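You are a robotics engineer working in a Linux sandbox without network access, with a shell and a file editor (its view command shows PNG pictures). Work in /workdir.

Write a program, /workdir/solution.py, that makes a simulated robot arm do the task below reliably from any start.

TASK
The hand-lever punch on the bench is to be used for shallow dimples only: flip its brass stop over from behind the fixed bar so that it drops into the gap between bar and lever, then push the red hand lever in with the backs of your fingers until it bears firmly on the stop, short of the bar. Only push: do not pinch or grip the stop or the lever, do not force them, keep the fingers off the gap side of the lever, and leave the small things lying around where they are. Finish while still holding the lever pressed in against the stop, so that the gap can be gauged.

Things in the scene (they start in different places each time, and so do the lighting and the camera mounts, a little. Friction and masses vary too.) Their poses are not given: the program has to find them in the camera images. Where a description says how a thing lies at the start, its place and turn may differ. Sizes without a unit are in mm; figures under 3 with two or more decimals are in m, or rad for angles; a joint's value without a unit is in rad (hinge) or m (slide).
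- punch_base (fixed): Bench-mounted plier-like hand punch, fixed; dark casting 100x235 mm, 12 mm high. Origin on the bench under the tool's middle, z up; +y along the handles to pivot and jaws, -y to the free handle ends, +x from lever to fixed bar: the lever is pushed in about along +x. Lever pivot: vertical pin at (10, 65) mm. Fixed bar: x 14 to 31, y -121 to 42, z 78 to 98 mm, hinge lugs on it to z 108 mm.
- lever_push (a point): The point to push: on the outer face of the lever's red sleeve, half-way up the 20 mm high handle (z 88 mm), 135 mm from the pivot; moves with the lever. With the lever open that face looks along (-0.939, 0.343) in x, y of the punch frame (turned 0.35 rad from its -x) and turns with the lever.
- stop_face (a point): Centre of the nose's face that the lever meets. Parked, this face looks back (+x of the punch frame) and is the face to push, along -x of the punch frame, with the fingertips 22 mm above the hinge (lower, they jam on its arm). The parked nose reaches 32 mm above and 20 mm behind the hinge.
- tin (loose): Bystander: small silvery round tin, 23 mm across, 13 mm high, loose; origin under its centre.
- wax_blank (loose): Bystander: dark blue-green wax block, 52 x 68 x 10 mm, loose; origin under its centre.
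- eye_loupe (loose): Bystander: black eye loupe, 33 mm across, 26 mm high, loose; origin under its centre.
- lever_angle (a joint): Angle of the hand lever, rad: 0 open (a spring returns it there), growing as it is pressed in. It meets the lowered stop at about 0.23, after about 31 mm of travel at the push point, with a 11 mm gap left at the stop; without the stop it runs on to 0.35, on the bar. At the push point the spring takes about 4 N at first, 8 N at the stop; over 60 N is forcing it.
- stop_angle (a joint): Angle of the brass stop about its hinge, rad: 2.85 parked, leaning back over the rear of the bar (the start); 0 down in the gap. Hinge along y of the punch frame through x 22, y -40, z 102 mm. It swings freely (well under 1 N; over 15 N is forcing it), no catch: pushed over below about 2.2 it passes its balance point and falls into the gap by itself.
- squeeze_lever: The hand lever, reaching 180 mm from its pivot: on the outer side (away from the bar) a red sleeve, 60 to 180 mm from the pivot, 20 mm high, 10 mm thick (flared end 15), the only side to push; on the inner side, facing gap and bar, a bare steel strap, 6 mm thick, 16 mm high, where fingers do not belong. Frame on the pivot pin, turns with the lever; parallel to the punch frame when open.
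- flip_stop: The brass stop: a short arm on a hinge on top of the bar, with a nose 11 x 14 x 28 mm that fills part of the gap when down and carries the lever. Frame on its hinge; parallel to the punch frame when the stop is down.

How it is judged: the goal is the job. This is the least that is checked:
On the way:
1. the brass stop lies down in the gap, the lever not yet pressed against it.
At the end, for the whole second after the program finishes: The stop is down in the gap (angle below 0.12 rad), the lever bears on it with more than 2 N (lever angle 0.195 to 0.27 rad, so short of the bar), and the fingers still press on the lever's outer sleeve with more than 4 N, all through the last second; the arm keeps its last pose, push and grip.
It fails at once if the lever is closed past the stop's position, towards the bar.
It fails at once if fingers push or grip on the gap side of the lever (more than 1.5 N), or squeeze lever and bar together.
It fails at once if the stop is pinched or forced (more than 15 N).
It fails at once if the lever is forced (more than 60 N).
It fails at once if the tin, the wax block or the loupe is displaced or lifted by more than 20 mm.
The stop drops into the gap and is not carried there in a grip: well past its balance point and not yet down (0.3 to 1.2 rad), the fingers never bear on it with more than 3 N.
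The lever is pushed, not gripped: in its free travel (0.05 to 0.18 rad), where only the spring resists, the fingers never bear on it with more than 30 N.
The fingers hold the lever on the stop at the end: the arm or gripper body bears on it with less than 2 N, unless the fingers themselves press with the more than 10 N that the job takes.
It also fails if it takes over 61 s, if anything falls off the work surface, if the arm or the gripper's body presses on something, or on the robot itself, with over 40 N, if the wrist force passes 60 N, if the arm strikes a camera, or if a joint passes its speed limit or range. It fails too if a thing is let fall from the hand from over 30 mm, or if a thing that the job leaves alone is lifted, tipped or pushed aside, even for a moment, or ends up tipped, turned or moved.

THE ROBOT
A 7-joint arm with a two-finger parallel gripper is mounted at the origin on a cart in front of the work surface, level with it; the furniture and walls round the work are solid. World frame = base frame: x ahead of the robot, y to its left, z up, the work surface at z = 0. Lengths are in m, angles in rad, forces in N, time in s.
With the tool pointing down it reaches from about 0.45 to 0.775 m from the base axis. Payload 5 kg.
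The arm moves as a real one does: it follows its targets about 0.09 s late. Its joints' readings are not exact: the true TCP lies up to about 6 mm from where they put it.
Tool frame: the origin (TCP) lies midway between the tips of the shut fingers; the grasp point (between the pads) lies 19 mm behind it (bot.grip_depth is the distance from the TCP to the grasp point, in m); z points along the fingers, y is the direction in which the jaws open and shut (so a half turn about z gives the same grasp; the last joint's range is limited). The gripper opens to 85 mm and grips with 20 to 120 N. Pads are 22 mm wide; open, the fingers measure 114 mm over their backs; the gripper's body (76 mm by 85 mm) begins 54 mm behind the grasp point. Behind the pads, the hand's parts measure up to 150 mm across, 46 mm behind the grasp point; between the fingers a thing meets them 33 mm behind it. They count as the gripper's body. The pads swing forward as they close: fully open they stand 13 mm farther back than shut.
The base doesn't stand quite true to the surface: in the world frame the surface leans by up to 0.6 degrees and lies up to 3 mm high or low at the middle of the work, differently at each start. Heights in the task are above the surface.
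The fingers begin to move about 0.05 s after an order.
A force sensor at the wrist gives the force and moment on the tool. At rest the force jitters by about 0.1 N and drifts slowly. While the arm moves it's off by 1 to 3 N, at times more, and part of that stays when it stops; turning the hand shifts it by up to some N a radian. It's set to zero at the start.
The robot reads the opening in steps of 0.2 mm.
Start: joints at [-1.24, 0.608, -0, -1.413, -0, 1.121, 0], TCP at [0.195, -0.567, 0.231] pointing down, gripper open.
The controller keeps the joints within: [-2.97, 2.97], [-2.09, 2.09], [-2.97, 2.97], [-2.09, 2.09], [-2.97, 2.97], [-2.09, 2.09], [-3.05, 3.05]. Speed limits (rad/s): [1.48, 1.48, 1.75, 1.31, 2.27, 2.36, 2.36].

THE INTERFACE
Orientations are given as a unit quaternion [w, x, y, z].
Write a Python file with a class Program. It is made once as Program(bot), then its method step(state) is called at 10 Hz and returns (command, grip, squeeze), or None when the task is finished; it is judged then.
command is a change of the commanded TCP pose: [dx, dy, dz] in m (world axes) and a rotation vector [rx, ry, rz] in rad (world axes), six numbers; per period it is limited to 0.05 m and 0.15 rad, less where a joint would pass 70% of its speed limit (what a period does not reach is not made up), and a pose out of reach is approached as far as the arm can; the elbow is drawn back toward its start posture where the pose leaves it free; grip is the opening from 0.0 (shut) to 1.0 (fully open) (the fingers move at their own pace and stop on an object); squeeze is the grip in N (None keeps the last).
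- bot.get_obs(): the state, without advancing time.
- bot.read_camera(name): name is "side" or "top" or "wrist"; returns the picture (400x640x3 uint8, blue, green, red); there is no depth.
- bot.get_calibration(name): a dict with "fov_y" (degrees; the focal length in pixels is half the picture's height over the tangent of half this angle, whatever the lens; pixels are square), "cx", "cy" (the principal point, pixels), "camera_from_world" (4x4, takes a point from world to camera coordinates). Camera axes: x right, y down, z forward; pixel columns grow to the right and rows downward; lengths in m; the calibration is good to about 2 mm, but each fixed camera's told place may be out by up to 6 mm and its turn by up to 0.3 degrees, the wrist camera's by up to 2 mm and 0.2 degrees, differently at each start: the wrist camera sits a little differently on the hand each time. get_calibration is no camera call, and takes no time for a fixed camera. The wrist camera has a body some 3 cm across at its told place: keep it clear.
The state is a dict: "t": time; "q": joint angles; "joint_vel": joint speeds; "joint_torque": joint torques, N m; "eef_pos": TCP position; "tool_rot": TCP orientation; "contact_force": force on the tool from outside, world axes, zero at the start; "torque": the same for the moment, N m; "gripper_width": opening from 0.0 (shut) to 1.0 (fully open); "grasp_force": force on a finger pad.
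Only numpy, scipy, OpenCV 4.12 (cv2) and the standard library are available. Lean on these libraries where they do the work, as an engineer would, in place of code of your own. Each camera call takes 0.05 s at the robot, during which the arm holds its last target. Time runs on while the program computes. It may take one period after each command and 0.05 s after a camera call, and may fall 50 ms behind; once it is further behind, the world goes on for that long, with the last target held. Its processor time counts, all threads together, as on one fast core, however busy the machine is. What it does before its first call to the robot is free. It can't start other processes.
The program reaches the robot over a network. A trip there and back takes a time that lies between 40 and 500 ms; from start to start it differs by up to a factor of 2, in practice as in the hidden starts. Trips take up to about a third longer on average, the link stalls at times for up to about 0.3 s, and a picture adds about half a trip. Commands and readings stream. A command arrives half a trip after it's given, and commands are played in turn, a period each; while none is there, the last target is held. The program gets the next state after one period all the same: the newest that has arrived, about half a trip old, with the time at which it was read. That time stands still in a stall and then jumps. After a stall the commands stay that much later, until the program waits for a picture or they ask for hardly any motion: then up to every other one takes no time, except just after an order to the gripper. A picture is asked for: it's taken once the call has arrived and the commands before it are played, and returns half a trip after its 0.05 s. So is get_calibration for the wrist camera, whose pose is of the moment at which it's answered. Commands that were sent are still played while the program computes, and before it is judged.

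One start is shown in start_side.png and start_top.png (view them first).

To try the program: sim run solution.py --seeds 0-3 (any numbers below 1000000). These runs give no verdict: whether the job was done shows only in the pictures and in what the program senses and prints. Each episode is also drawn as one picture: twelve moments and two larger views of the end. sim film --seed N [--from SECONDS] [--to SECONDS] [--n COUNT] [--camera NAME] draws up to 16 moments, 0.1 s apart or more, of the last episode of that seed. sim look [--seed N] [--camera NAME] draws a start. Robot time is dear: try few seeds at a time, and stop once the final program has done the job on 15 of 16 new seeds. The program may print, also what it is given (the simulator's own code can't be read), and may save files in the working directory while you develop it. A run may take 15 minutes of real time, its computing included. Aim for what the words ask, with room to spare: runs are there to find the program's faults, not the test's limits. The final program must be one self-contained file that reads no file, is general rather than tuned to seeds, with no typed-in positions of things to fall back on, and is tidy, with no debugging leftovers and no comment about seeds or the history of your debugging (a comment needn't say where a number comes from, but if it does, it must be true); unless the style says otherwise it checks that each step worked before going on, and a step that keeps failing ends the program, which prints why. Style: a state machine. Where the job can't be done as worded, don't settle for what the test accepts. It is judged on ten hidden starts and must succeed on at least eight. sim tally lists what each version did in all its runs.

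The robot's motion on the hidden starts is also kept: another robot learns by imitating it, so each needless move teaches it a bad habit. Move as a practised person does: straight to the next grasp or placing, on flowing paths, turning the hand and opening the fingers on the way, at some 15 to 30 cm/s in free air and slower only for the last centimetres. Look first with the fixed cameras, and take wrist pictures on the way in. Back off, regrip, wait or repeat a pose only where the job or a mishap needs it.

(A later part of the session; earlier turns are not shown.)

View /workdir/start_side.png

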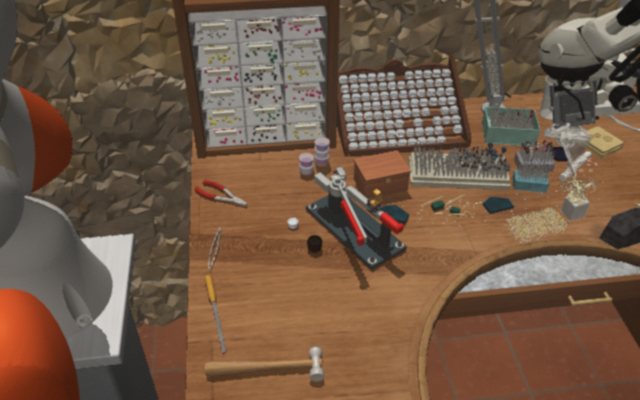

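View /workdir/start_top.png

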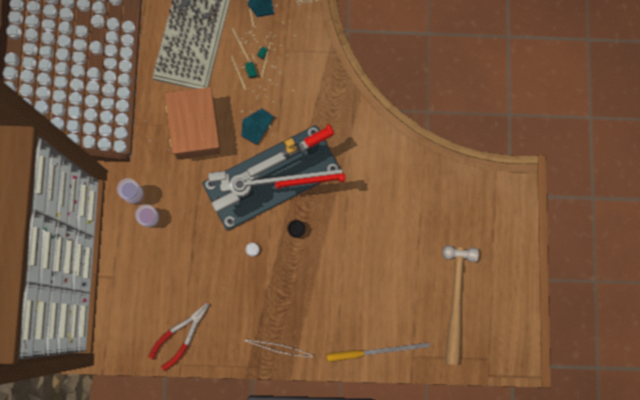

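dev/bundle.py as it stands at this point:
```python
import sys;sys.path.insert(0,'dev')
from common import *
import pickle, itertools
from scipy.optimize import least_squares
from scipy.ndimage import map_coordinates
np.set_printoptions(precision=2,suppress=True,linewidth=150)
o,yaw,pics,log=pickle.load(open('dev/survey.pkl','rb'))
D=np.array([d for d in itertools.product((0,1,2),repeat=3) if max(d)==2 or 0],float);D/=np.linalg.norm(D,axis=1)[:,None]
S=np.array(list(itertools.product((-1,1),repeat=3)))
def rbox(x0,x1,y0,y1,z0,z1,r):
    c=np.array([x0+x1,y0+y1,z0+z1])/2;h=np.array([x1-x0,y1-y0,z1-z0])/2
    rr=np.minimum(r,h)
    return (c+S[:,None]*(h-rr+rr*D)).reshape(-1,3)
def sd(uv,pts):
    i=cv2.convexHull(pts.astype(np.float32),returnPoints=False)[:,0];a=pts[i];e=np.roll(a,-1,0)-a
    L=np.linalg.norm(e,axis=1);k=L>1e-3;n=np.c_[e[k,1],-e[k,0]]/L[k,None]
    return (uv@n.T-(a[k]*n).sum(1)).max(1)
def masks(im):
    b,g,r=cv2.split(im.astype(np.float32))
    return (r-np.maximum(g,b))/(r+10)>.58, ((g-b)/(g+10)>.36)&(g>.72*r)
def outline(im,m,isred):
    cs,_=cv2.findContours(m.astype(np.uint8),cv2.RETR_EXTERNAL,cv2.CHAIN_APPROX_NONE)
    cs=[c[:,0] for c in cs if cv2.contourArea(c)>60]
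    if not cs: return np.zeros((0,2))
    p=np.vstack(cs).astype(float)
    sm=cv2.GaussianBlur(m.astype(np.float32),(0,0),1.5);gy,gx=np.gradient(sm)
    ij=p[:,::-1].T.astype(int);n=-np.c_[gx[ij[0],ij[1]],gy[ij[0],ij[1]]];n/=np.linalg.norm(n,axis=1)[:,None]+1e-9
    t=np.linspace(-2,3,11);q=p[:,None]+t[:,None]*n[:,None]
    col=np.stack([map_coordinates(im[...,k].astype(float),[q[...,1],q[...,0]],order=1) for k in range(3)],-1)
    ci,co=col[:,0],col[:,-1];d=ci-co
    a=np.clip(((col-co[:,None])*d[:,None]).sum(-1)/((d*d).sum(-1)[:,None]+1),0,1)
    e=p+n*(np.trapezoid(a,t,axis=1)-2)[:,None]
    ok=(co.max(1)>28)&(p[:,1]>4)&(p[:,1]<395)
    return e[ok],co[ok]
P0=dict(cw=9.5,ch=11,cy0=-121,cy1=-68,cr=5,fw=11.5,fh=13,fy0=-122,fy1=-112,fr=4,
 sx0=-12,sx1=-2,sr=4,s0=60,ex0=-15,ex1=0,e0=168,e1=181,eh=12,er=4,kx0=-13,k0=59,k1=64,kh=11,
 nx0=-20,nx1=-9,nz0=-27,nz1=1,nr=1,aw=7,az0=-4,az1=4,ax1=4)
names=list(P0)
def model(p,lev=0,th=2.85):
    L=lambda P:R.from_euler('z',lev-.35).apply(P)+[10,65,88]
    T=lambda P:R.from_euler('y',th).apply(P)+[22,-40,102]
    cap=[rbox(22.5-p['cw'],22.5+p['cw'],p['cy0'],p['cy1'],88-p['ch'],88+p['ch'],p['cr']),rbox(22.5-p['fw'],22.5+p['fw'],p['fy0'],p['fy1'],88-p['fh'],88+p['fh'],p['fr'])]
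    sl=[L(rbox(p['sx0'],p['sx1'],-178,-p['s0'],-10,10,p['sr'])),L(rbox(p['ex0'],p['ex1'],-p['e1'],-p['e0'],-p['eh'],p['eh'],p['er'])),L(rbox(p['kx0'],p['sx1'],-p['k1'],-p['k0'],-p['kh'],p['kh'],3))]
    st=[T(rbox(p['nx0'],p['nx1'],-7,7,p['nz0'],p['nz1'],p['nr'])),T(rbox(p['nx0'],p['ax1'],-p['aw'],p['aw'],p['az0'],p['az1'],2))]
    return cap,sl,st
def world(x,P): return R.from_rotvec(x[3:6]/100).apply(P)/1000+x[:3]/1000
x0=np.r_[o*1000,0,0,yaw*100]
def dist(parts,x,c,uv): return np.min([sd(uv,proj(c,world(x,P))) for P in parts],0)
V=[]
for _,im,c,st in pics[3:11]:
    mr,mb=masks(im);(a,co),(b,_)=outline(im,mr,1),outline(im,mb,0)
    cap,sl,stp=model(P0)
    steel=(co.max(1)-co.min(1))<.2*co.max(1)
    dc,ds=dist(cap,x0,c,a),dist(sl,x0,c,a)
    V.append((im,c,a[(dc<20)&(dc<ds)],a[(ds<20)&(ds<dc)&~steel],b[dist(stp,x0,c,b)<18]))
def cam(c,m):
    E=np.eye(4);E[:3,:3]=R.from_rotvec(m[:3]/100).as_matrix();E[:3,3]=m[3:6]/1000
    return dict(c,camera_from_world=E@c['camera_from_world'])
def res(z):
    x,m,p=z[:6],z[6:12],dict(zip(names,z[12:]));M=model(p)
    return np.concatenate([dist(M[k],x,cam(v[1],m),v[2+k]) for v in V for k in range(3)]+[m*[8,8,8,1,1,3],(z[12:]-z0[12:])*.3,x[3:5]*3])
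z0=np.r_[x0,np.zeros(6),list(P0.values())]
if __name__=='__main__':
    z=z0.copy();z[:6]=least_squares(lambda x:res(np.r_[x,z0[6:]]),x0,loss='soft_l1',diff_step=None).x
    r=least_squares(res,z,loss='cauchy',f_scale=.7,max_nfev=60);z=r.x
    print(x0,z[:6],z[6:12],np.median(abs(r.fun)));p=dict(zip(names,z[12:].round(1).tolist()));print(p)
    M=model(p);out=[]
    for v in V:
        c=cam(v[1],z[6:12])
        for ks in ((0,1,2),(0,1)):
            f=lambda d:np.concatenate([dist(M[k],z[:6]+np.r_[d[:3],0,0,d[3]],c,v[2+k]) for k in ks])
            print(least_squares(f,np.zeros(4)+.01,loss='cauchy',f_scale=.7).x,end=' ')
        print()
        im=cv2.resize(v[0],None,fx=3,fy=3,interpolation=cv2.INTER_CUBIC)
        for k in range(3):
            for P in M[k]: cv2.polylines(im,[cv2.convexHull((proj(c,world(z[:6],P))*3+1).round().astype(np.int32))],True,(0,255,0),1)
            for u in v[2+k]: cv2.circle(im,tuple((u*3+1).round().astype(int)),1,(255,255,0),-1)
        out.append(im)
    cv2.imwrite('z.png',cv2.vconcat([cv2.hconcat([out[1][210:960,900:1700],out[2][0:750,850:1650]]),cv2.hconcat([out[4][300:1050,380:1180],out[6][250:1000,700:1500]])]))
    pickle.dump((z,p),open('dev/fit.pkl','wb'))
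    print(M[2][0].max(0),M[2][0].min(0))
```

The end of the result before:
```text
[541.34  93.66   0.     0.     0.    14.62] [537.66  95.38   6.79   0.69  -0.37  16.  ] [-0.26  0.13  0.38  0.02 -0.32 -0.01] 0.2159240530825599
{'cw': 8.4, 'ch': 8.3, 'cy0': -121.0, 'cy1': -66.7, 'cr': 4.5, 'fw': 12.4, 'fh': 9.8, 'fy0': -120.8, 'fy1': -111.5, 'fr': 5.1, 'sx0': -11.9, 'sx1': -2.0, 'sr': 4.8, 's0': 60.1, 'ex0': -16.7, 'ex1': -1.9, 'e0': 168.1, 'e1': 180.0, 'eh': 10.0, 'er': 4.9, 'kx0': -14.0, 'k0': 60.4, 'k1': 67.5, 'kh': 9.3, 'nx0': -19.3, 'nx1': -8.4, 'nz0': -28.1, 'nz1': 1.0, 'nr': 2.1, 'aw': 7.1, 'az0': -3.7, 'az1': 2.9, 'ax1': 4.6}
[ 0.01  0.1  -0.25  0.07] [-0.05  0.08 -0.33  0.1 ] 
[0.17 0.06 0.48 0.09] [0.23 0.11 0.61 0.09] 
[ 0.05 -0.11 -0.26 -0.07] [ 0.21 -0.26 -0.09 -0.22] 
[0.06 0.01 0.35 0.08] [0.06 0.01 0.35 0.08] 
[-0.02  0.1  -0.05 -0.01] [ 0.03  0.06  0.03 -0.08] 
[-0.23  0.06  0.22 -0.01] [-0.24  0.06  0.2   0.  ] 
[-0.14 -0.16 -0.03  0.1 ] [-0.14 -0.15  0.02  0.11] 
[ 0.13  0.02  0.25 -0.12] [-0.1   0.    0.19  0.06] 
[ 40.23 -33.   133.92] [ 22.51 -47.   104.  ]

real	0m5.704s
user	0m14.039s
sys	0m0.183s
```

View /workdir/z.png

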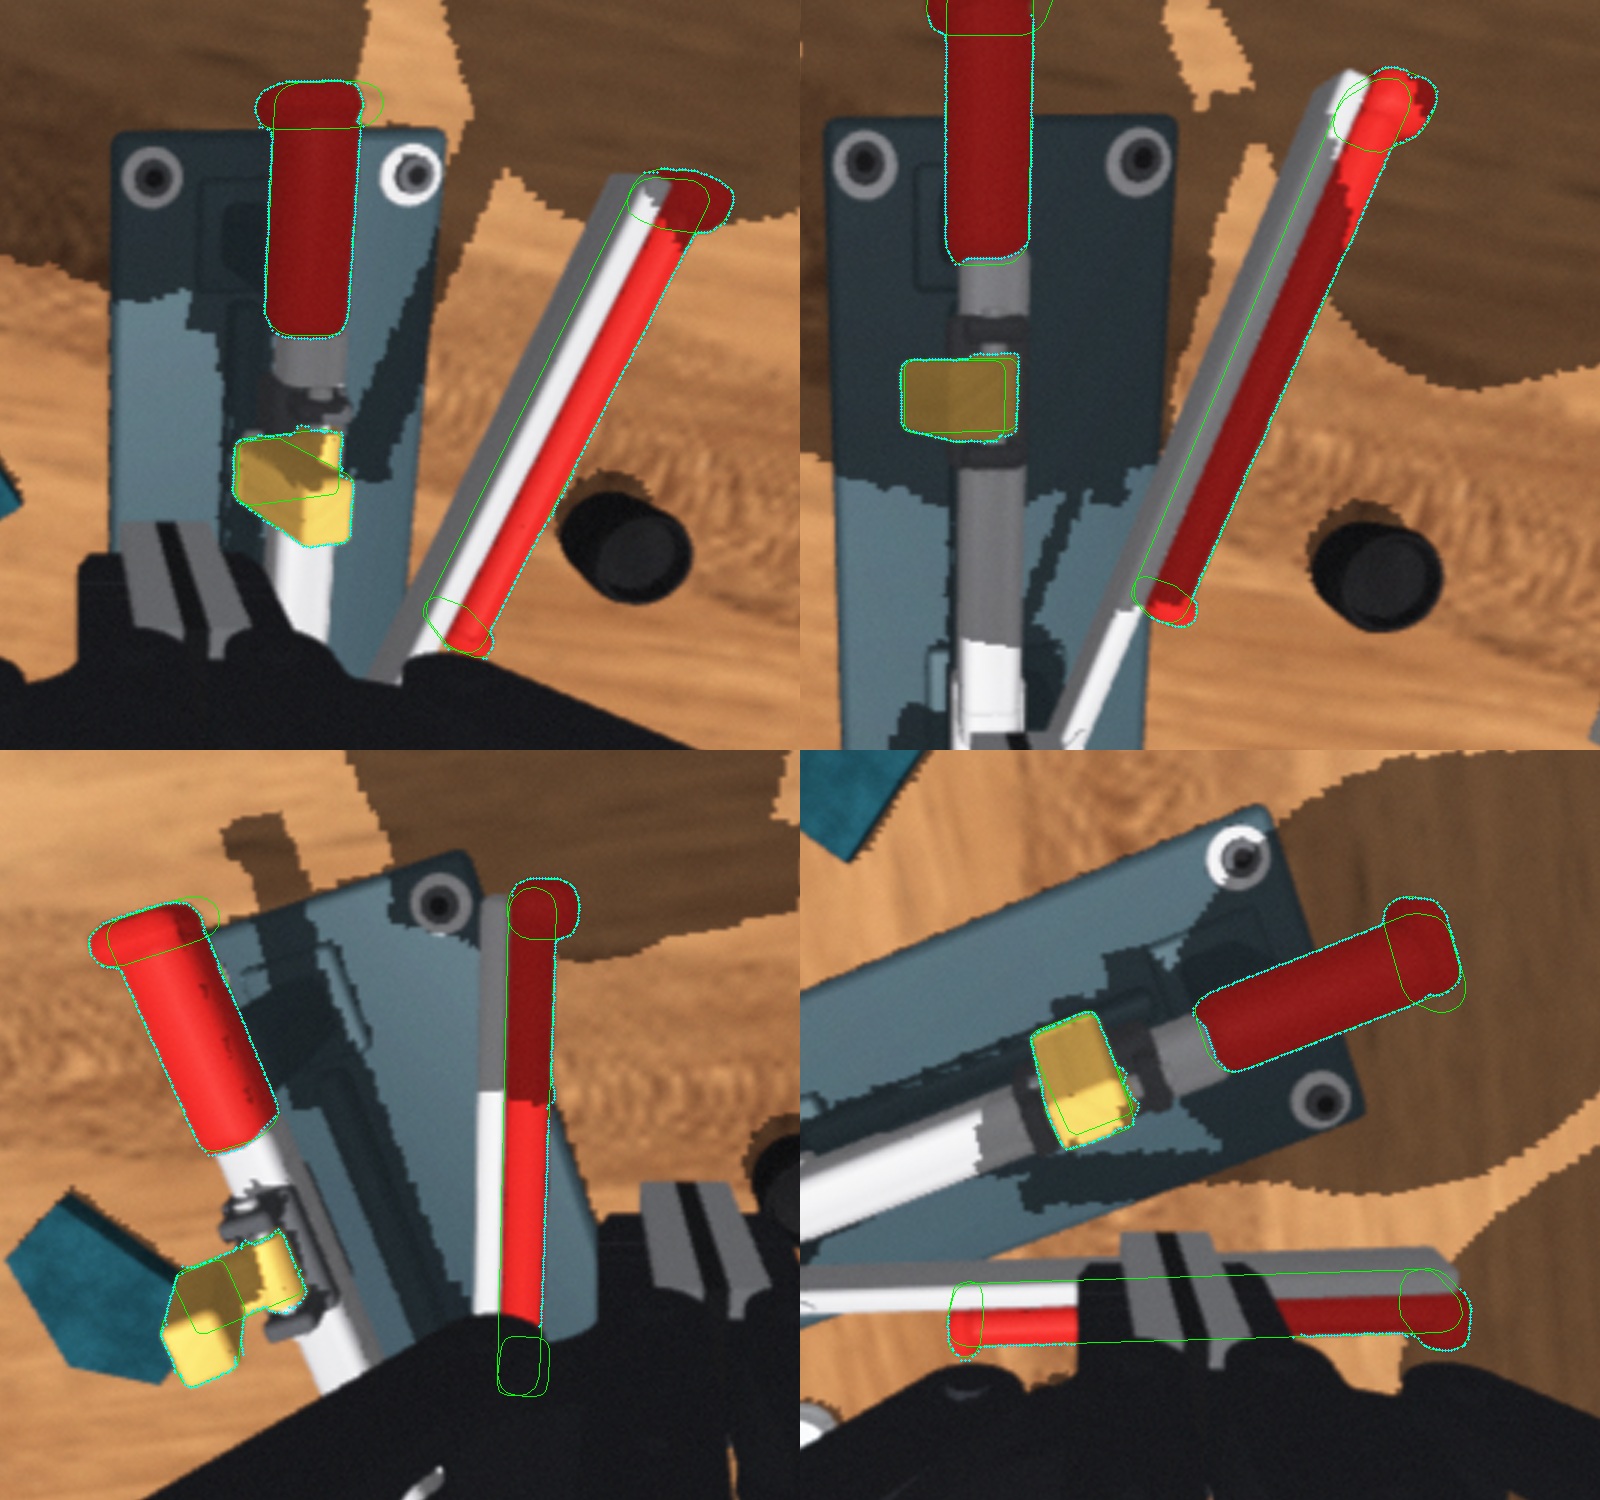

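```bash
cd /workdir; sed -i "s/rbox(22.5-p\['fw'\],22.5+p\['fw'\]/rbox(22.5-p['cw'],22.5+p['fw']/" dev/bundle.py; python3 dev/bundle.py | head -3
cat > solution.py <<'E'
"""Flip the punch's brass stop into the gap, then hold the hand lever against it.

The top camera finds the punch. A wrist picture on the way in fixes its pose relative to the
hand, by fitting a solid model to the outlines of the red grips and the brass stop. The shut
fingers sweep the stop over, a second picture confirms that it is down, and the back of a
finger closes the lever until the wrist force shows that it bears on the stop.

Places in the punch frame are in mm, places in the world in m.
"""
import itertools
from collections import deque
from enum import Enum, auto

import cv2
import numpy as np
from scipy.interpolate import BSpline
from scipy.ndimage import map_coordinates
from scipy.optimize import least_squares
from scipy.spatial.transform import Rotation, Slerp

MM = 0.001
PERIOD = 0.1

# The punch.
PIVOT = np.array([10.0, 65.0, 88.0])
HINGE = np.array([22.0, -40.0, 102.0])
LEVER_SPLAY = 0.35          # the open lever's angle to the bar
LEVER_AT_STOP = 0.23
LEVER_LIMIT = 0.27
PUSH_RADIUS = 135.0
SLEEVE_FACE = -12.0         # x of the sleeve's outer face in the lever's frame
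STOP_PARKED = 2.85
STOP_DOWN = 0.2             # seen below this angle, the stop is in the gap

# Visible parts as rounded boxes: x range, y range, z range, edge radius. The bar's grip is in
# the punch frame, the sleeve along the lever from its pivot, the stop about its hinge.
BAR_GRIP = [((14.1, 30.9), (-121.0, -66.7), (79.7, 96.3), 4.5),
            ((14.1, 34.9), (-120.8, -111.5), (78.2, 97.8), 5.1)]
SLEEVE = [((-11.9, -2.0), (-178.0, -60.1), (-10.0, 10.0), 4.8),
          ((-16.7, -1.9), (-180.0, -168.1), (-10.0, 10.0), 4.9),
          ((-14.0, -2.0), (-67.5, -60.4), (-9.3, 9.3), 3.0)]
STOP = [((-19.3, -8.4), (-7.0, 7.0), (-28.1, 1.0), 2.1),
        ((-19.3, 4.6), (-7.1, 7.1), (-3.7, 2.9), 2.0)]

# The hand: shut, pointing down, with its camera towards the handle ends.
FINGER_BACK = 7.5           # from the TCP to the back of a shut fingertip
SQUEEZE = 60.0
HAND_TURN = LEVER_AT_STOP - LEVER_SPLAY     # lays the finger flat on the closed lever
SIGHT_PLACE = np.array([60.0, -28.0, 185.0])
INSPECT_PLACE = np.array([-68.0, -47.0, 120.0])
FLIP_HEIGHT = 24.5          # fingertips above the hinge: over the arm, under the nose's top
PRESS_HEIGHT = 84.0         # fingertips above the bench, just below the sleeve's middle

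# Speeds in m/s, acceleration in m/s^2, forces in N.
TRAVEL_SPEED, NEAR_SPEED, TOUCH_SPEED = 0.30, 0.16, 0.06
ACCELERATION = 0.5
BUMP_FORCE = 9.0
MAX_TRIES = 3


class Failure(Exception):
    """The job cannot be carried on."""


# ---------------------------------------------------------------- geometry

def about(axis, angle):
    return Rotation.from_euler(axis, angle)


def tool_rotation(obs):
    return Rotation.from_quat(np.roll(obs["tool_rot"], -1))


def world_from_tool(obs):
    pose = np.eye(4)
    pose[:3, :3] = tool_rotation(obs).as_matrix()
    pose[:3, 3] = obs["eef_pos"]
    return pose


def on_lever(points, angle=0.0):
    """Lever coordinates to punch coordinates."""
    return about("z", angle - LEVER_SPLAY).apply(points) + PIVOT


def on_stop(points, angle):
    """Stop coordinates to punch coordinates."""
    return about("y", angle).apply(points) + HINGE


def press_place(angle):
    """TCP place, in the punch frame, that holds the lever at this angle."""
    return on_lever([SLEEVE_FACE - FINGER_BACK, -PUSH_RADIUS, PRESS_HEIGHT - PIVOT[2]], angle)


def rounded_box(xs, ys, zs, radius):
    """Points whose convex hull is a box with rounded edges."""
    fan = np.array([d for d in itertools.product((0, 1, 2), repeat=3) if max(d) == 2], float)
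    fan /= np.linalg.norm(fan, axis=1, keepdims=True)
    corners = np.array(list(itertools.product((-1, 1), repeat=3)))
    low, high = np.transpose([xs, ys, zs])
    half = (high - low) / 2
    radii = np.minimum(radius, half)
    return (low + half + corners[:, None] * (half - radii + radii * fan)).reshape(-1, 3)


BAR_SOLIDS = [rounded_box(*box) for box in BAR_GRIP]
SLEEVE_SOLIDS = [on_lever(rounded_box(*box)) for box in SLEEVE]
STOP_SOLIDS = [rounded_box(*box) for box in STOP]


class PunchFrame:
    """Where the punch stands in the world."""

    def __init__(self, origin, yaw):
        self.origin, self.yaw = np.asarray(origin, float), yaw
        self.axes = about("z", yaw).as_matrix()

    def to_world(self, points):
        return np.asarray(points) @ self.axes.T * MM + self.origin

    def from_world(self, points):
        return (points - self.origin) @ self.axes / MM

    def moved(self, change):
        """Shifted by change[:3] mm and turned by change[3] hundredths of a radian."""
        return PunchFrame(self.origin + change[:3] * MM, self.yaw + change[3] / 100)

    def hand_rotation(self):
        return about("z", self.yaw + HAND_TURN - np.pi / 2) * about("x", np.pi)


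# ---------------------------------------------------------------- vision

class View:
    """A picture with its camera's geometry."""

    def __init__(self, picture, calibration, world_from_camera):
        self.picture = picture.astype(np.float32)
        self.focal = picture.shape[0] / 2 / np.tan(np.radians(calibration["fov_y"]) / 2)
        self.centre = np.array([calibration["cx"], calibration["cy"]])
        self.axes, self.place = world_from_camera[:3, :3], world_from_camera[:3, 3]
        blue, green, red = cv2.split(self.picture)
        self.red = (red - np.maximum(green, blue)) > 0.58 * (red + 10)
        self.brass = (green - blue > 0.36 * (green + 10)) & (green > 0.72 * red)

    def project(self, points):
        local = (points - self.place) @ self.axes
        return local[:, :2] / local[:, 2:] * self.focal + self.centre

    def at_height(self, pixels, height):
        """World points at this height that are seen at the pixels."""
        rays = np.c_[(pixels - self.centre) / self.focal, np.ones(len(pixels))] @ self.axes.T
        return self.place + rays * (height - self.place[2]) / rays[:, 2:]

    def outline(self, mask):
        """Sub-pixel edge points of a mask's blobs, and the colour just outside each point.

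        Edges against the black hand and the picture's border are left out.
        """
        contours, _ = cv2.findContours(mask.astype(np.uint8), cv2.RETR_EXTERNAL,
                                       cv2.CHAIN_APPROX_NONE)
        contours = [c[::2, 0] for c in contours if cv2.contourArea(c) > 60]
        if not contours:
            return np.zeros((0, 2)), np.zeros((0, 3))
        pixels = np.vstack(contours)
        down, right = np.gradient(cv2.GaussianBlur(mask.astype(np.float32), (0, 0), 1.5))
        outward = -np.dstack([right, down])[pixels[:, 1], pixels[:, 0]]
        outward /= np.linalg.norm(outward, axis=1, keepdims=True) + 1e-9
        reach = np.linspace(-2, 3, 11)
        across = pixels[:, None] + reach[:, None] * outward[:, None]
        colours = np.dstack([map_coordinates(plane, [across[..., 1], across[..., 0]], order=1)
                             for plane in cv2.split(self.picture)])
        outside = colours[:, -1]
        contrast = colours[:, 0] - outside
        cover = np.einsum("nkc,nc->nk", colours - outside[:, None], contrast)
        cover = np.clip(cover / ((contrast ** 2).sum(1, keepdims=True) + 1), 0, 1)
        edge = reach[0] + (cover[:, 1:] + cover[:, :-1]).sum(1) / 2 * (reach[1] - reach[0])
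        within = ((pixels > 4) & (pixels < np.flip(mask.shape) - 5)).all(1)
        keep = within & (outside.max(1) > 28)
        return (pixels + outward * edge[:, None])[keep], outside[keep]

    def distance(self, pixels, solids, frame):
        """Signed pixel distances to the joint silhouette of convex solids of the punch."""
        distances = []
        for solid in solids:
            points = self.project(frame.to_world(solid))
            hull = points[cv2.convexHull(points.astype(np.float32), returnPoints=False)[:, 0]]
            edges = np.roll(hull, -1, axis=0) - hull
            lengths = np.linalg.norm(edges, axis=1)
            real = lengths > 1e-3
            normals = np.c_[edges[real, 1], -edges[real, 0]] / lengths[real, None]
            distances.append((pixels @ normals.T - (hull[real] * normals).sum(1)).max(1))
        return np.min(distances, axis=0)


def blobs(mask):
    """The pixels of each sizeable blob of a mask."""
    count, labels, stats, _ = cv2.connectedComponentsWithStats(mask.astype(np.uint8))
    return [np.argwhere(labels == i)[:, ::-1] for i in range(1, count)
            if stats[i, cv2.CC_STAT_AREA] > 60]


def find_punch(view):
    """Rough frame from the pair of red blobs that best matches the two grips, or None."""
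    marks = []
    for pixels in blobs(view.red):
        points = view.at_height(pixels, PIVOT[2] * MM)[:, :2]
        spreads, directions = np.linalg.eigh(np.cov(points.T))
        marks.append((points.mean(0), np.sqrt(12 * spreads[1]) / MM, directions[:, 1]))
    sleeve_middle, grip_middle = SLEEVE_SOLIDS[0].mean(0), BAR_SOLIDS[0].mean(0)
    sleeve_length, grip_length = np.ptp(SLEEVE[0][1]), np.ptp(BAR_GRIP[0][1])
    best, least = None, 30.0
    for (middle, length, along), (other, other_length, _) in itertools.permutations(marks, 2):
        for x, y in (along, -along):
            yaw = np.arctan2(-x, y) + LEVER_SPLAY
            origin = np.r_[middle - about("z", yaw).apply(sleeve_middle)[:2] * MM, 0.0]
            frame = PunchFrame(origin, yaw)
            misfit = (np.linalg.norm(frame.to_world(grip_middle)[:2] - other) / MM
                      + abs(length - sleeve_length) + abs(other_length - grip_length))
            if misfit < least:
                best, least = frame, misfit
    return best


def centre_on_grip(view, frame):
    """Shift a rough frame so that the bar's grip lies on the nearest red blob."""
    middle = frame.to_world(BAR_SOLIDS[0].mean(0))
    shifts = [view.at_height(pixels, middle[2]).mean(0) - middle for pixels in blobs(view.red)]
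    shift = min(shifts, key=np.linalg.norm, default=np.zeros(3))
    return PunchFrame(frame.origin + shift, frame.yaw)


def fit_punch(view, rough):
    """Frame fitted to the red outlines in a wrist picture, or None if they do not match."""
    start = centre_on_grip(view, rough)
    pixels, outside = view.outline(view.red)
    to_grip = view.distance(pixels, BAR_SOLIDS, start)
    to_sleeve = view.distance(pixels, SLEEVE_SOLIDS, start)
    behind_strap = np.ptp(outside, axis=1) < 0.2 * outside.max(1)
    grip = pixels[to_grip < np.minimum(to_sleeve, 20)]
    sleeve = pixels[(to_sleeve < np.minimum(to_grip, 20)) & ~behind_strap]
    if min(len(grip), len(sleeve)) < 30:
        return None

    def misfit(change):
        frame = start.moved(change)
        return np.r_[view.distance(grip, BAR_SOLIDS, frame),
                     view.distance(sleeve, SLEEVE_SOLIDS, frame)]

    change = np.zeros(4)
    for loss, scale in (("soft_l1", 2.0), ("cauchy", 0.7)):
        fit = least_squares(misfit, change, loss=loss, f_scale=scale, xtol=1e-3, ftol=1e-4,
                            max_nfev=25)
        change = fit.x
    frame = start.moved(change)
    matches = np.mean(np.abs(fit.fun) < 1.0) > 0.75
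    plausible = np.abs(frame.origin - rough.origin).max() < 0.03
    return frame if matches and plausible else None


def stop_angle(view, frame):
    """The stop's angle that best explains the brass outline, or None if it is not seen."""
    pixels, _ = view.outline(view.brass)
    nearby = [rounded_box((-34, 24), (-12, 12), (-30, 36), 10) + HINGE]
    pixels = pixels[view.distance(pixels, nearby, frame) < 0]
    if len(pixels) < 15:
        return None
    angles = np.linspace(0.0, STOP_PARKED, 39)
    misfits = [np.minimum(np.abs(view.distance(pixels, [on_stop(s, a) for s in STOP_SOLIDS],
                                               frame)), 4.0).mean() for a in angles]
    return angles[np.argmin(misfits)] if min(misfits) < 2.0 else None


# ---------------------------------------------------------------- motion

def plan(points, speeds, start_rotation, end_rotation):
    """One pose per period along the rounded-off polygon, from rest to rest.

    speeds holds the speed limit around each of the points.
    """
    degree = min(2, len(points) - 1)
    knots = np.r_[[0] * degree, np.linspace(0, 1, len(points) - degree + 1), [1] * degree]
    curve = BSpline(knots, np.c_[points, speeds], degree)(np.linspace(0, 1, 400))
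    places, limit = curve[:, :3], curve[:, 3]
    run = np.r_[0, np.cumsum(np.linalg.norm(np.diff(places, axis=0), axis=1) + 1e-9)]
    limit[[0, -1]] = 0
    speed = np.sqrt((limit ** 2 + 2 * ACCELERATION * np.abs(run[:, None] - run)).min(1))
    times = np.r_[0, np.cumsum(2 * np.diff(run) / (speed[1:] + speed[:-1]))]
    ticks = np.linspace(0, times[-1], int(np.ceil(times[-1] / PERIOD)) + 1)[1:]
    turn = Slerp([0, run[-1]], Rotation.concatenate([start_rotation, end_rotation]))
    return deque((np.array([np.interp(s, run, axis) for axis in places.T]), turn(s))
                 for s in np.interp(ticks, times, run))


# ---------------------------------------------------------------- the job

class State(Enum):
    SURVEY = auto()     # find the punch with the top camera
    APPROACH = auto()   # move above and behind the stop, shutting the fingers
    SIGHT = auto()      # fix the punch's pose with the wrist camera
    FLIP = auto()       # sweep the stop over and carry on across the lever
    INSPECT = auto()    # see that the stop is down
    CLOSE = auto()      # drop beside the lever and push it nearly to the stop
    SEAT = auto()       # press on by force until the lever bears on the stop
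    DONE = auto()


class Program:
    def __init__(self, bot):
        self.bot = bot
        self.state = State.SURVEY
        self.handlers = {State.SURVEY: self.survey, State.APPROACH: self.approach,
                         State.SIGHT: self.sight, State.FLIP: self.flip,
                         State.INSPECT: self.inspect, State.CLOSE: self.close,
                         State.SEAT: self.seat}
        self.setbacks = dict.fromkeys(State, 0)
        self.path = deque()
        self.obs = None
        self.place = self.rotation = None       # the commanded TCP pose
        self.rest_force = np.zeros(3)
        self.wrist_calibration = self.tool_from_camera = None
        self.punch = None
        self.flip_height = FLIP_HEIGHT

    def step(self, obs):
        """Run the states until one of them gives a pose to move to."""
        self.obs = obs
        try:
            while self.state is not State.DONE:
                pose = self.handlers[self.state]()
                if pose is not None:
                    return self.command(*pose), 0.0, SQUEEZE
        except Failure as reason:
            print(f"Gave up in {self.state.name}: {reason}")
        return None

    # Helpers.

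    def command(self, place, rotation):
        change = np.r_[place - self.place, (rotation * self.rotation.inv()).as_rotvec()]
        self.place, self.rotation = place, rotation
        return change

    def setback(self, reason):
        self.setbacks[self.state] += 1
        if self.setbacks[self.state] >= MAX_TRIES:
            raise Failure(reason)
        print(f"{self.state.name}: {reason}; trying again")

    def note_rest(self):
        """With the hand still and free, take its pose and its force reading as they are."""
        self.obs = self.bot.get_obs()
        self.place, self.rotation = np.array(self.obs["eef_pos"]), tool_rotation(self.obs)
        self.rest_force = np.array(self.obs["contact_force"])

    def force(self):
        return self.obs["contact_force"] - self.rest_force

    def wrist_view(self):
        picture = self.bot.read_camera("wrist")
        self.note_rest()
        return View(picture, self.wrist_calibration,
                    world_from_tool(self.obs) @ self.tool_from_camera)

    def move(self, state, route, settle=False):
        """Enter a moving state with a route of (place in the punch frame, speed)."""
        places, speeds = zip(*route)
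        self.path = plan(np.vstack([self.place, self.punch.to_world(places)]),
                         [speeds[0], *speeds], self.rotation, self.punch.hand_rotation())
        if settle:
            self.path.append(self.path[-1])
        self.state = state

    def follow(self, then):
        if self.path:
            return self.path.popleft()
        self.state = then
        return None

    def return_to_sight(self):
        """Rise clear of the punch and go back to the place from which it is sighted."""
        x, y, _ = self.punch.from_world(self.place)
        self.move(State.APPROACH, [((x, y, SIGHT_PLACE[2]), NEAR_SPEED),
                                   (SIGHT_PLACE, NEAR_SPEED)], settle=True)

    # States. Each returns the next pose, or None after choosing another state.

    def survey(self):
        calibration = self.bot.get_calibration("top")
        self.punch = find_punch(View(self.bot.read_camera("top"), calibration,
                                     np.linalg.inv(calibration["camera_from_world"])))
        if self.punch is None:
            self.setback("the top camera does not show the punch")
            return
        self.wrist_calibration = self.bot.get_calibration("wrist")
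        self.note_rest()
        self.tool_from_camera = np.linalg.inv(self.wrist_calibration["camera_from_world"]
                                              @ world_from_tool(self.obs))
        self.move(State.APPROACH, [(SIGHT_PLACE, TRAVEL_SPEED)], settle=True)

    def approach(self):
        return self.follow(State.SIGHT)

    def sight(self):
        view = self.wrist_view()
        frame = fit_punch(view, self.punch)
        if frame is None:
            self.setback("the wrist picture does not match the punch")
            offset = np.array([-15.0, 10.0, 10.0]) * self.setbacks[State.SIGHT]
            self.move(State.APPROACH, [(SIGHT_PLACE + offset, NEAR_SPEED)], settle=True)
            return
        self.punch = frame
        x, y, z = HINGE + [0.0, 0.0, self.flip_height]
        self.move(State.FLIP, [((x + 42, y, z + 22), NEAR_SPEED),
                               ((x + 42, y, z), 0.10),
                               ((x + 22, y, z), TOUCH_SPEED),
                               ((x, y, z), TOUCH_SPEED),
                               ((x - 30, y, z), NEAR_SPEED),
                               (INSPECT_PLACE, NEAR_SPEED)], settle=True)

    def flip(self):
        if np.linalg.norm(self.force()) > BUMP_FORCE:
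            self.setback("the fingers met resistance at the stop")
            self.flip_height += 2.0
            self.return_to_sight()
            return None
        return self.follow(State.INSPECT)

    def inspect(self):
        view = self.wrist_view()
        angle = stop_angle(view, self.punch)
        if angle is None or angle > STOP_DOWN:
            self.setback("the stop is not seen down in the gap")
            self.flip_height -= 2.0
            self.return_to_sight()
            return
        self.move(State.CLOSE, [(press_place(-0.12) + [0, 0, 15], NEAR_SPEED),
                                (press_place(-0.12), 0.10),
                                (press_place(-0.02), TOUCH_SPEED),
                                (press_place(0.09), TOUCH_SPEED),
                                (press_place(0.19), 0.03)])
        self.lever = 0.19

    def close(self):
        return self.follow(State.SEAT)

    def seat(self):
        self.n = getattr(self, 'n', 0) + 1
        if getattr(self, 'h', 0) or np.linalg.norm(self.force()) > 16 or self.lever > .29:
            self.h = getattr(self, 'h', 0) + 1
            if self.h > 15:
                self.state = State.DONE
                return None
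        elif self.n > 5:
            self.lever += 0.2 / PUSH_RADIUS
        return self.punch.to_world(press_place(self.lever)), self.rotation
E
cat > dev/off.py <<'E'
import sys,pickle,time;sys.path.insert(0,'.')
from solution import *
np.set_printoptions(precision=2,suppress=True)
o,yaw,pics,log=pickle.load(open('dev/survey.pkl','rb'))
mk=lambda p:View(p[1],p[2],np.linalg.inv(p[2]['camera_from_world']))
f=find_punch(mk(pics[0]));print(f.origin*1000,f.yaw)
rng=np.random.default_rng(0)
for p in pics[3:8]:
    v=mk(p);r=[];t=time.process_time()
    for k in range(20):
        g=fit_punch(v,f.moved(rng.uniform(-1,1,4)*[15,15,14,4]))
        r.append(np.r_[g.to_world(HINGE)*1000,g.yaw*100] if g else np.full(4,np.nan))
    print(np.mean(r,0),np.ptp(r,axis=0),(time.process_time()-t)/20,stop_angle(v,g))
E
python3 dev/off.py
cat > dev/mk.sh <<'E'
cat solution.py dev/tail.py > dev/logged.py
E
cat > dev/tail.py <<'E'

import pickle, time
_P=Program
class Program(_P):
    def __init__(s,bot):
        super().__init__(bot); s.log=[]; s.views=[]
    def wrist_view(s):
        v=super().wrist_view(); s.views.append((v.picture.astype(np.uint8),s.wrist_calibration,world_from_tool(s.obs)@s.tool_from_camera,s.punch.origin,s.punch.yaw)); return v
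    def step(s,obs):
        r=super().step(obs)
        s.log.append(dict(obs,state=s.state.name,cmd=s.place,rest=s.rest_force))
        if r is None:
            n='/workdir/dev/log_%d.pkl'%int(time.time()*10); print(n)
            pickle.dump((s.log,s.views,s.punch.origin,s.punch.yaw),open(n,'wb'))
        return r
E
cat > dev/show.py <<'E'
import sys,pickle,glob;sys.path.insert(0,'.')
from solution import *
np.set_printoptions(precision=1,suppress=True)
log,views,o,yaw=pickle.load(open(sorted(glob.glob('dev/log_*'))[int(sys.argv[1])],'rb'));F=PunchFrame(o,yaw)
for l in log:
    if l['state'] in sys.argv[2:] or len(sys.argv)==2: print('%.2f'%l['t'],l['state'],F.from_world(l['cmd']),F.from_world(l['eef_pos']),(l['contact_force']-l['rest'])@F.axes,'%.3f %.0f'%(l['gripper_width'],l['grasp_force']))
cv2.imwrite('z.png',cv2.hconcat([v[0] for v in views]))
E
```

```text
[541.34  93.66   0.     0.     0.    14.62] [537.71  95.35   6.77   0.66  -0.42  16.01] [-0.25  0.14  0.4   0.   -0.29 -0.01] 0.20319539003597242
{'cw': 8.4, 'ch': 8.4, 'cy0': -120.6, 'cy1': -66.7, 'cr': 4.6, 'fw': 12.4, 'fh': 9.8, 'fy0': -120.9, 'fy1': -111.0, 'fr': 5.3, 'sx0': -11.9, 'sx1': -1.9, 'sr': 4.8, 's0': 60.2, 'ex0': -16.7, 'ex1': -1.9, 'e0': 168.1, 'e1': 180.0, 'eh': 10.0, 'er': 4.9, 'kx0': -14.1, 'k0': 67.5, 'k1': 60.4, 'kh': 9.4, 'nx0': -19.3, 'nx1': -8.4, 'nz0': -28.0, 'nz1': 1.0, 'nr': 2.1, 'aw': 7.1, 'az0': -3.7, 'az1': 2.9, 'ax1': 4.6}
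[ 0.06  0.06 -0.15  0.04] [ 0.02  0.04 -0.21  0.06] 
[541.47  92.8    0.  ] 0.147570331206174
[564.99  59.43 108.3   15.98] [0. 0. 0. 0.] 0.02505001 2.85
[565.28  59.39 109.19  16.07] [0. 0. 0. 0.] 0.023879870000000004 2.85
[564.87  58.92 107.92  15.76] [0. 0. 0. 0.] 0.026957756500000006 2.85
[565.38  59.12 108.83  15.9 ] [0. 0. 0. 0.] 0.02507433750000001 None
[565.33  58.84 108.2   15.56] [0. 0. 0. 0.] 0.023946693500000005 2.85
```

```bash
cd /workdir; sh dev/mk.sh; sim run dev/logged.py --seeds 1; python3 dev/show.py -1 FLIP INSPECT CLOSE SEAT DONE; ls pics
```

View /workdir/z.png

```text
seed 1: ran (16.47 s)
  peaks (forces smoothed over 0.04 s; joint_speed as a share of its limit): {'wrist_N': 3.87, 'joint_speed': 0.46}
  printed:
    INSPECT: the stop is not seen down in the gap; trying again
    INSPECT: the stop is not seen down in the gap; trying again
    Gave up in INSPECT: the stop is not seen down in the gap
    /workdir/dev/log_17992146356.pkl
seed 1 drawn, picture: /workdir/pics/film_3_1.png
1 run
3.79 FLIP [ 56.6 -22.6 178.9] [ 49.1 -27.4 181.5] [ 1.3  0.7 -0.1] 0.000 0
4.25 FLIP [ 58.  -26.1 172.6] [ 56.  -21.4 181. ] [ 0.  -0.  -0.1] 0.000 0
4.34 FLIP [ 60.4 -31.6 162. ] [ 56.1 -21.4 181. ] [-0.   0.1 -0.1] 0.000 0
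4.45 FLIP [ 63.  -37.6 148.3] [ 56.4 -22.2 179.8] [-0.4  0.1  0.9] 0.000 0
4.55 FLIP [ 63.9 -40.1 135.1] [ 57.6 -24.6 175.3] [0.7 0.7 1.4] 0.000 0
4.66 FLIP [ 58.1 -40.1 127.1] [ 59.7 -29.7 165.8] [ 0.5 -0.6 -0.2] 0.000 0
4.76 FLIP [ 50.2 -40.1 126.5] [ 62.  -35.  154.1] [ 0.8 -1.   0.6] 0.000 0
4.84 FLIP [ 43.4 -40.1 126.5] [ 63.3 -38.5 143.1] [ 1.  -0.4  0.3] 0.000 0
4.96 FLIP [ 37.2 -40.1 126.5] [ 60.3 -40.  130.7] [ 0.5 -0.7 -1.6] 0.000 0
5.06 FLIP [ 31.3 -40.  126.5] [ 53.4 -40.  126.8] [-0.2  0.2 -0.3] 0.000 0
5.16 FLIP [ 25.1 -40.  126.5] [ 46.4 -40.1 126.5] [ 0.  -0.4  0.3] 0.000 0
5.25 FLIP [ 18.  -40.  126.5] [ 40.6 -40.1 126.5] [-0.4  0.5 -0.1] -0.000 0
5.36 FLIP [  9.1 -40.  126.5] [ 34.8 -40.1 126.6] [ 0.6 -0.5  0.7] -0.000 0
5.44 FLIP [ -2.6 -40.4 126.1] [ 29.9 -40.1 126.6] [ 1.2 -0.2  4.5] -0.000 2
5.55 FLIP [-16.3 -41.5 125.1] [ 22.9 -40.1 126.6] [ 1.  -0.3  0.3] -0.000 0
5.66 FLIP [-31.  -42.9 123.8] [ 14.4 -40.  126.5] [0.7 0.  0.1] -0.000 0
5.76 FLIP [-46.2 -44.5 122.3] [  4.4 -40.2 126.3] [ 0.6  0.3 -0.2] 0.000 0
5.85 FLIP [-58.3 -45.9 121. ] [ -7.  -40.8 125.8] [ 0.5 -0.  -0. ] 0.000 0
5.94 FLIP [-65.5 -46.7 120.3] [-19.7 -41.9 124.8] [ 0.3  0.  -0.1] 0.000 0
6.03 FLIP [-68. -47. 120.] [-33.2 -43.2 123.6] [ 0.3 -0.7  1.1] 0.000 0
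6.16 FLIP [-68. -47. 120.] [-50.8 -45.1 121.8] [ 0.6  0.1 -0.4] 0.000 0
8.07 FLIP [ 60.2 -28.8 182.6] [ 54.7 -28.8 184.9] [1.1 0.7 0.3] 0.000 0
8.47 FLIP [ 61.  -31.  175.5] [ 60.  -28.1 185. ] [ 0.3 -0.1 -0.1] 0.000 0
8.54 FLIP [ 62.1 -34.4 163.5] [ 60.  -28.1 185. ] [ 0.1  0.  -0.1] 0.000 0
8.68 FLIP [ 63.4 -38.1 148.7] [ 60.3 -28.7 183. ] [-0.1  0.2  1. ] 0.000 0
8.78 FLIP [ 64.  -40.  134.9] [ 60.8 -30.3 177.6] [ 0.1 -0.2 -1.2] 0.000 0
8.86 FLIP [ 59.3 -40.  125.6] [ 61.6 -32.2 171.3] [ 0.1 -0.3  1.5] 0.000 0
8.97 FLIP [ 51.1 -40.  124.6] [ 62.9 -36.2 156.4] [ 0.3 -0.4 -0.8] 0.000 0
9.07 FLIP [ 44.2 -40.  124.6] [ 63.7 -38.8 143.1] [ 0.1 -0.6 -0.1] 0.000 0
9.18 FLIP [ 37.9 -40.  124.6] [ 61.8 -39.9 131.3] [ 1.4 -0.2 -0.5] 0.000 0
9.27 FLIP [ 31.9 -40.  124.6] [ 56.3 -39.9 125.7] [ 0.9  0.3 -1.5] 0.000 0
9.38 FLIP [ 25.7 -40.  124.6] [ 48.4 -40.  124.6] [-0.2 -0.9 -0.3] 0.000 0
9.47 FLIP [ 18.7 -40.  124.6] [ 41.8 -40.  124.6] [ 0.3 -0.3 -0.1] 0.000 0
9.56 FLIP [  9.9 -40.  124.6] [ 36.6 -40.  124.6] [0.9 0.1 0.2] 0.000 0
9.68 FLIP [ -1.8 -40.3 124.4] [ 29.5 -40.  124.6] [ 1.  -0.1 -0.4] 0.000 0
9.78 FLIP [-15.5 -41.4 123.7] [ 22.9 -40.  124.6] [-0.1 -0.2  0.3] 0.000 0
9.88 FLIP [-30.3 -42.8 122.7] [ 15.1 -40.  124.6] [ 0.6 -0.   0.2] 0.000 0
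9.95 FLIP [-45.7 -44.4 121.7] [  7.9 -40.  124.5] [ 0.9 -0.2 -0.5] 0.000 0
10.07 FLIP [-58.1 -45.8 120.8] [ -7.3 -40.8 124.1] [ 1.3 -0.3  0.1] 0.000 0
10.14 FLIP [-65.4 -46.7 120.3] [-16.5 -41.5 123.6] [ 1.3 -0.8  0.5] 0.000 0
10.28 FLIP [-68.  -47.  120.1] [-36.4 -43.5 122.3] [ 0.6 -1.1  0.2] 0.000 0
10.38 FLIP [-68.  -47.  120.1] [-50.4 -45.  121.4] [ 0.5 -0.3  0.1] 0.000 0
12.28 FLIP [ 60.2 -28.6 182.8] [ 54.2 -28.8 185. ] [ 1.1  0.  -0.2] 0.000 0
12.68 FLIP [ 60.9 -30.5 176.3] [ 60.  -28.  185.1] [-0.  -0.1  0.3] 0.000 0
12.76 FLIP [ 61.9 -33.6 165.3] [ 60.  -28.  185.1] [-0.1  0.2  0.3] 0.000 0
12.88 FLIP [ 63.1 -37.2 151.1] [ 60.2 -28.4 183.5] [0.2 0.1 1.2] 0.000 0
12.97 FLIP [ 63.9 -39.7 137.4] [ 60.7 -29.7 179.1] [ 0.7 -0.7 -0.4] 0.000 0
13.08 FLIP [ 62.1 -40.  126. ] [ 61.5 -31.8 171.6] [0.1 0.8 0.7] 0.000 0
13.16 FLIP [ 54.4 -40.  122.5] [ 62.3 -34.2 162.9] [-0.6  0.2  0.8] 0.000 0
13.27 FLIP [ 47.3 -40.  122.5] [ 63.3 -37.7 148. ] [ 1.   0.3 -0.1] 0.000 0
13.38 FLIP [ 41.  -40.  122.5] [ 63.  -39.8 132.9] [ 0.5  0.1 -0.6] 0.000 0
13.47 FLIP [ 35.2 -40.  122.5] [ 59.1 -39.9 125.2] [ 0.3 -0.3 -0.9] 0.000 0
13.57 FLIP [ 29.4 -40.  122.5] [ 52.1 -40.  122.6] [-0.2 -0.4 -0.6] 0.000 0
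13.68 FLIP [ 23.2 -40.  122.5] [ 44.8 -40.  122.5] [ 0.4 -0.4 -0.4] 0.000 0
13.78 FLIP [ 16.  -40.  122.5] [ 39.2 -40.  122.5] [ 0.6 -0.4 -0.4] 0.000 0
13.88 FLIP [  6.8 -40.  122.5] [ 33.4 -40.  122.5] [ 0.5 -0.4 -0.1] 0.000 0
13.98 FLIP [ -5.  -40.6 122.3] [ 26.9 -40.  122.5] [0.3 0.  0.4] 0.000 0
14.08 FLIP [-18.5 -41.7 121.9] [ 20.3 -40.  122.5] [ 0.8 -0.3  0.1] 0.000 0
14.18 FLIP [-32.8 -43.1 121.4] [ 12.3 -40.  122.5] [ 1.7 -0.9  0.6] 0.000 0
14.28 FLIP [-47.5 -44.7 120.8] [  2.  -40.2 122.4] [-0.1 -0.1  0.2] 0.000 0
14.38 FLIP [-58.9 -45.9 120.4] [-10.4 -41.  122.1] [-0.  -0.3  0.3] 0.000 0
14.47 FLIP [-65.7 -46.7 120.1] [-21.8 -42.1 121.8] [ 0.4  1.  -0.4] 0.000 0
14.55 FLIP [-68. -47. 120.] [-33.7 -43.3 121.4] [ 0.   0.3 -0.3] 0.000 0
14.68 FLIP [-68. -47. 120.] [-50.8 -45.1 120.7] [ 0.5 -0.2 -0.3] 0.000 0
14.78 INSPECT [-68. -47. 120.] [-61.3 -46.3 120.3] [-0.1 -0.5 -0.2] 0.000 0
film_2_0.png
film_3_1.png
look_1.png
look_2.png
look_3.png
look_4.png
look_5.png
look_6.png
look_7.png
part_0_0.png
```

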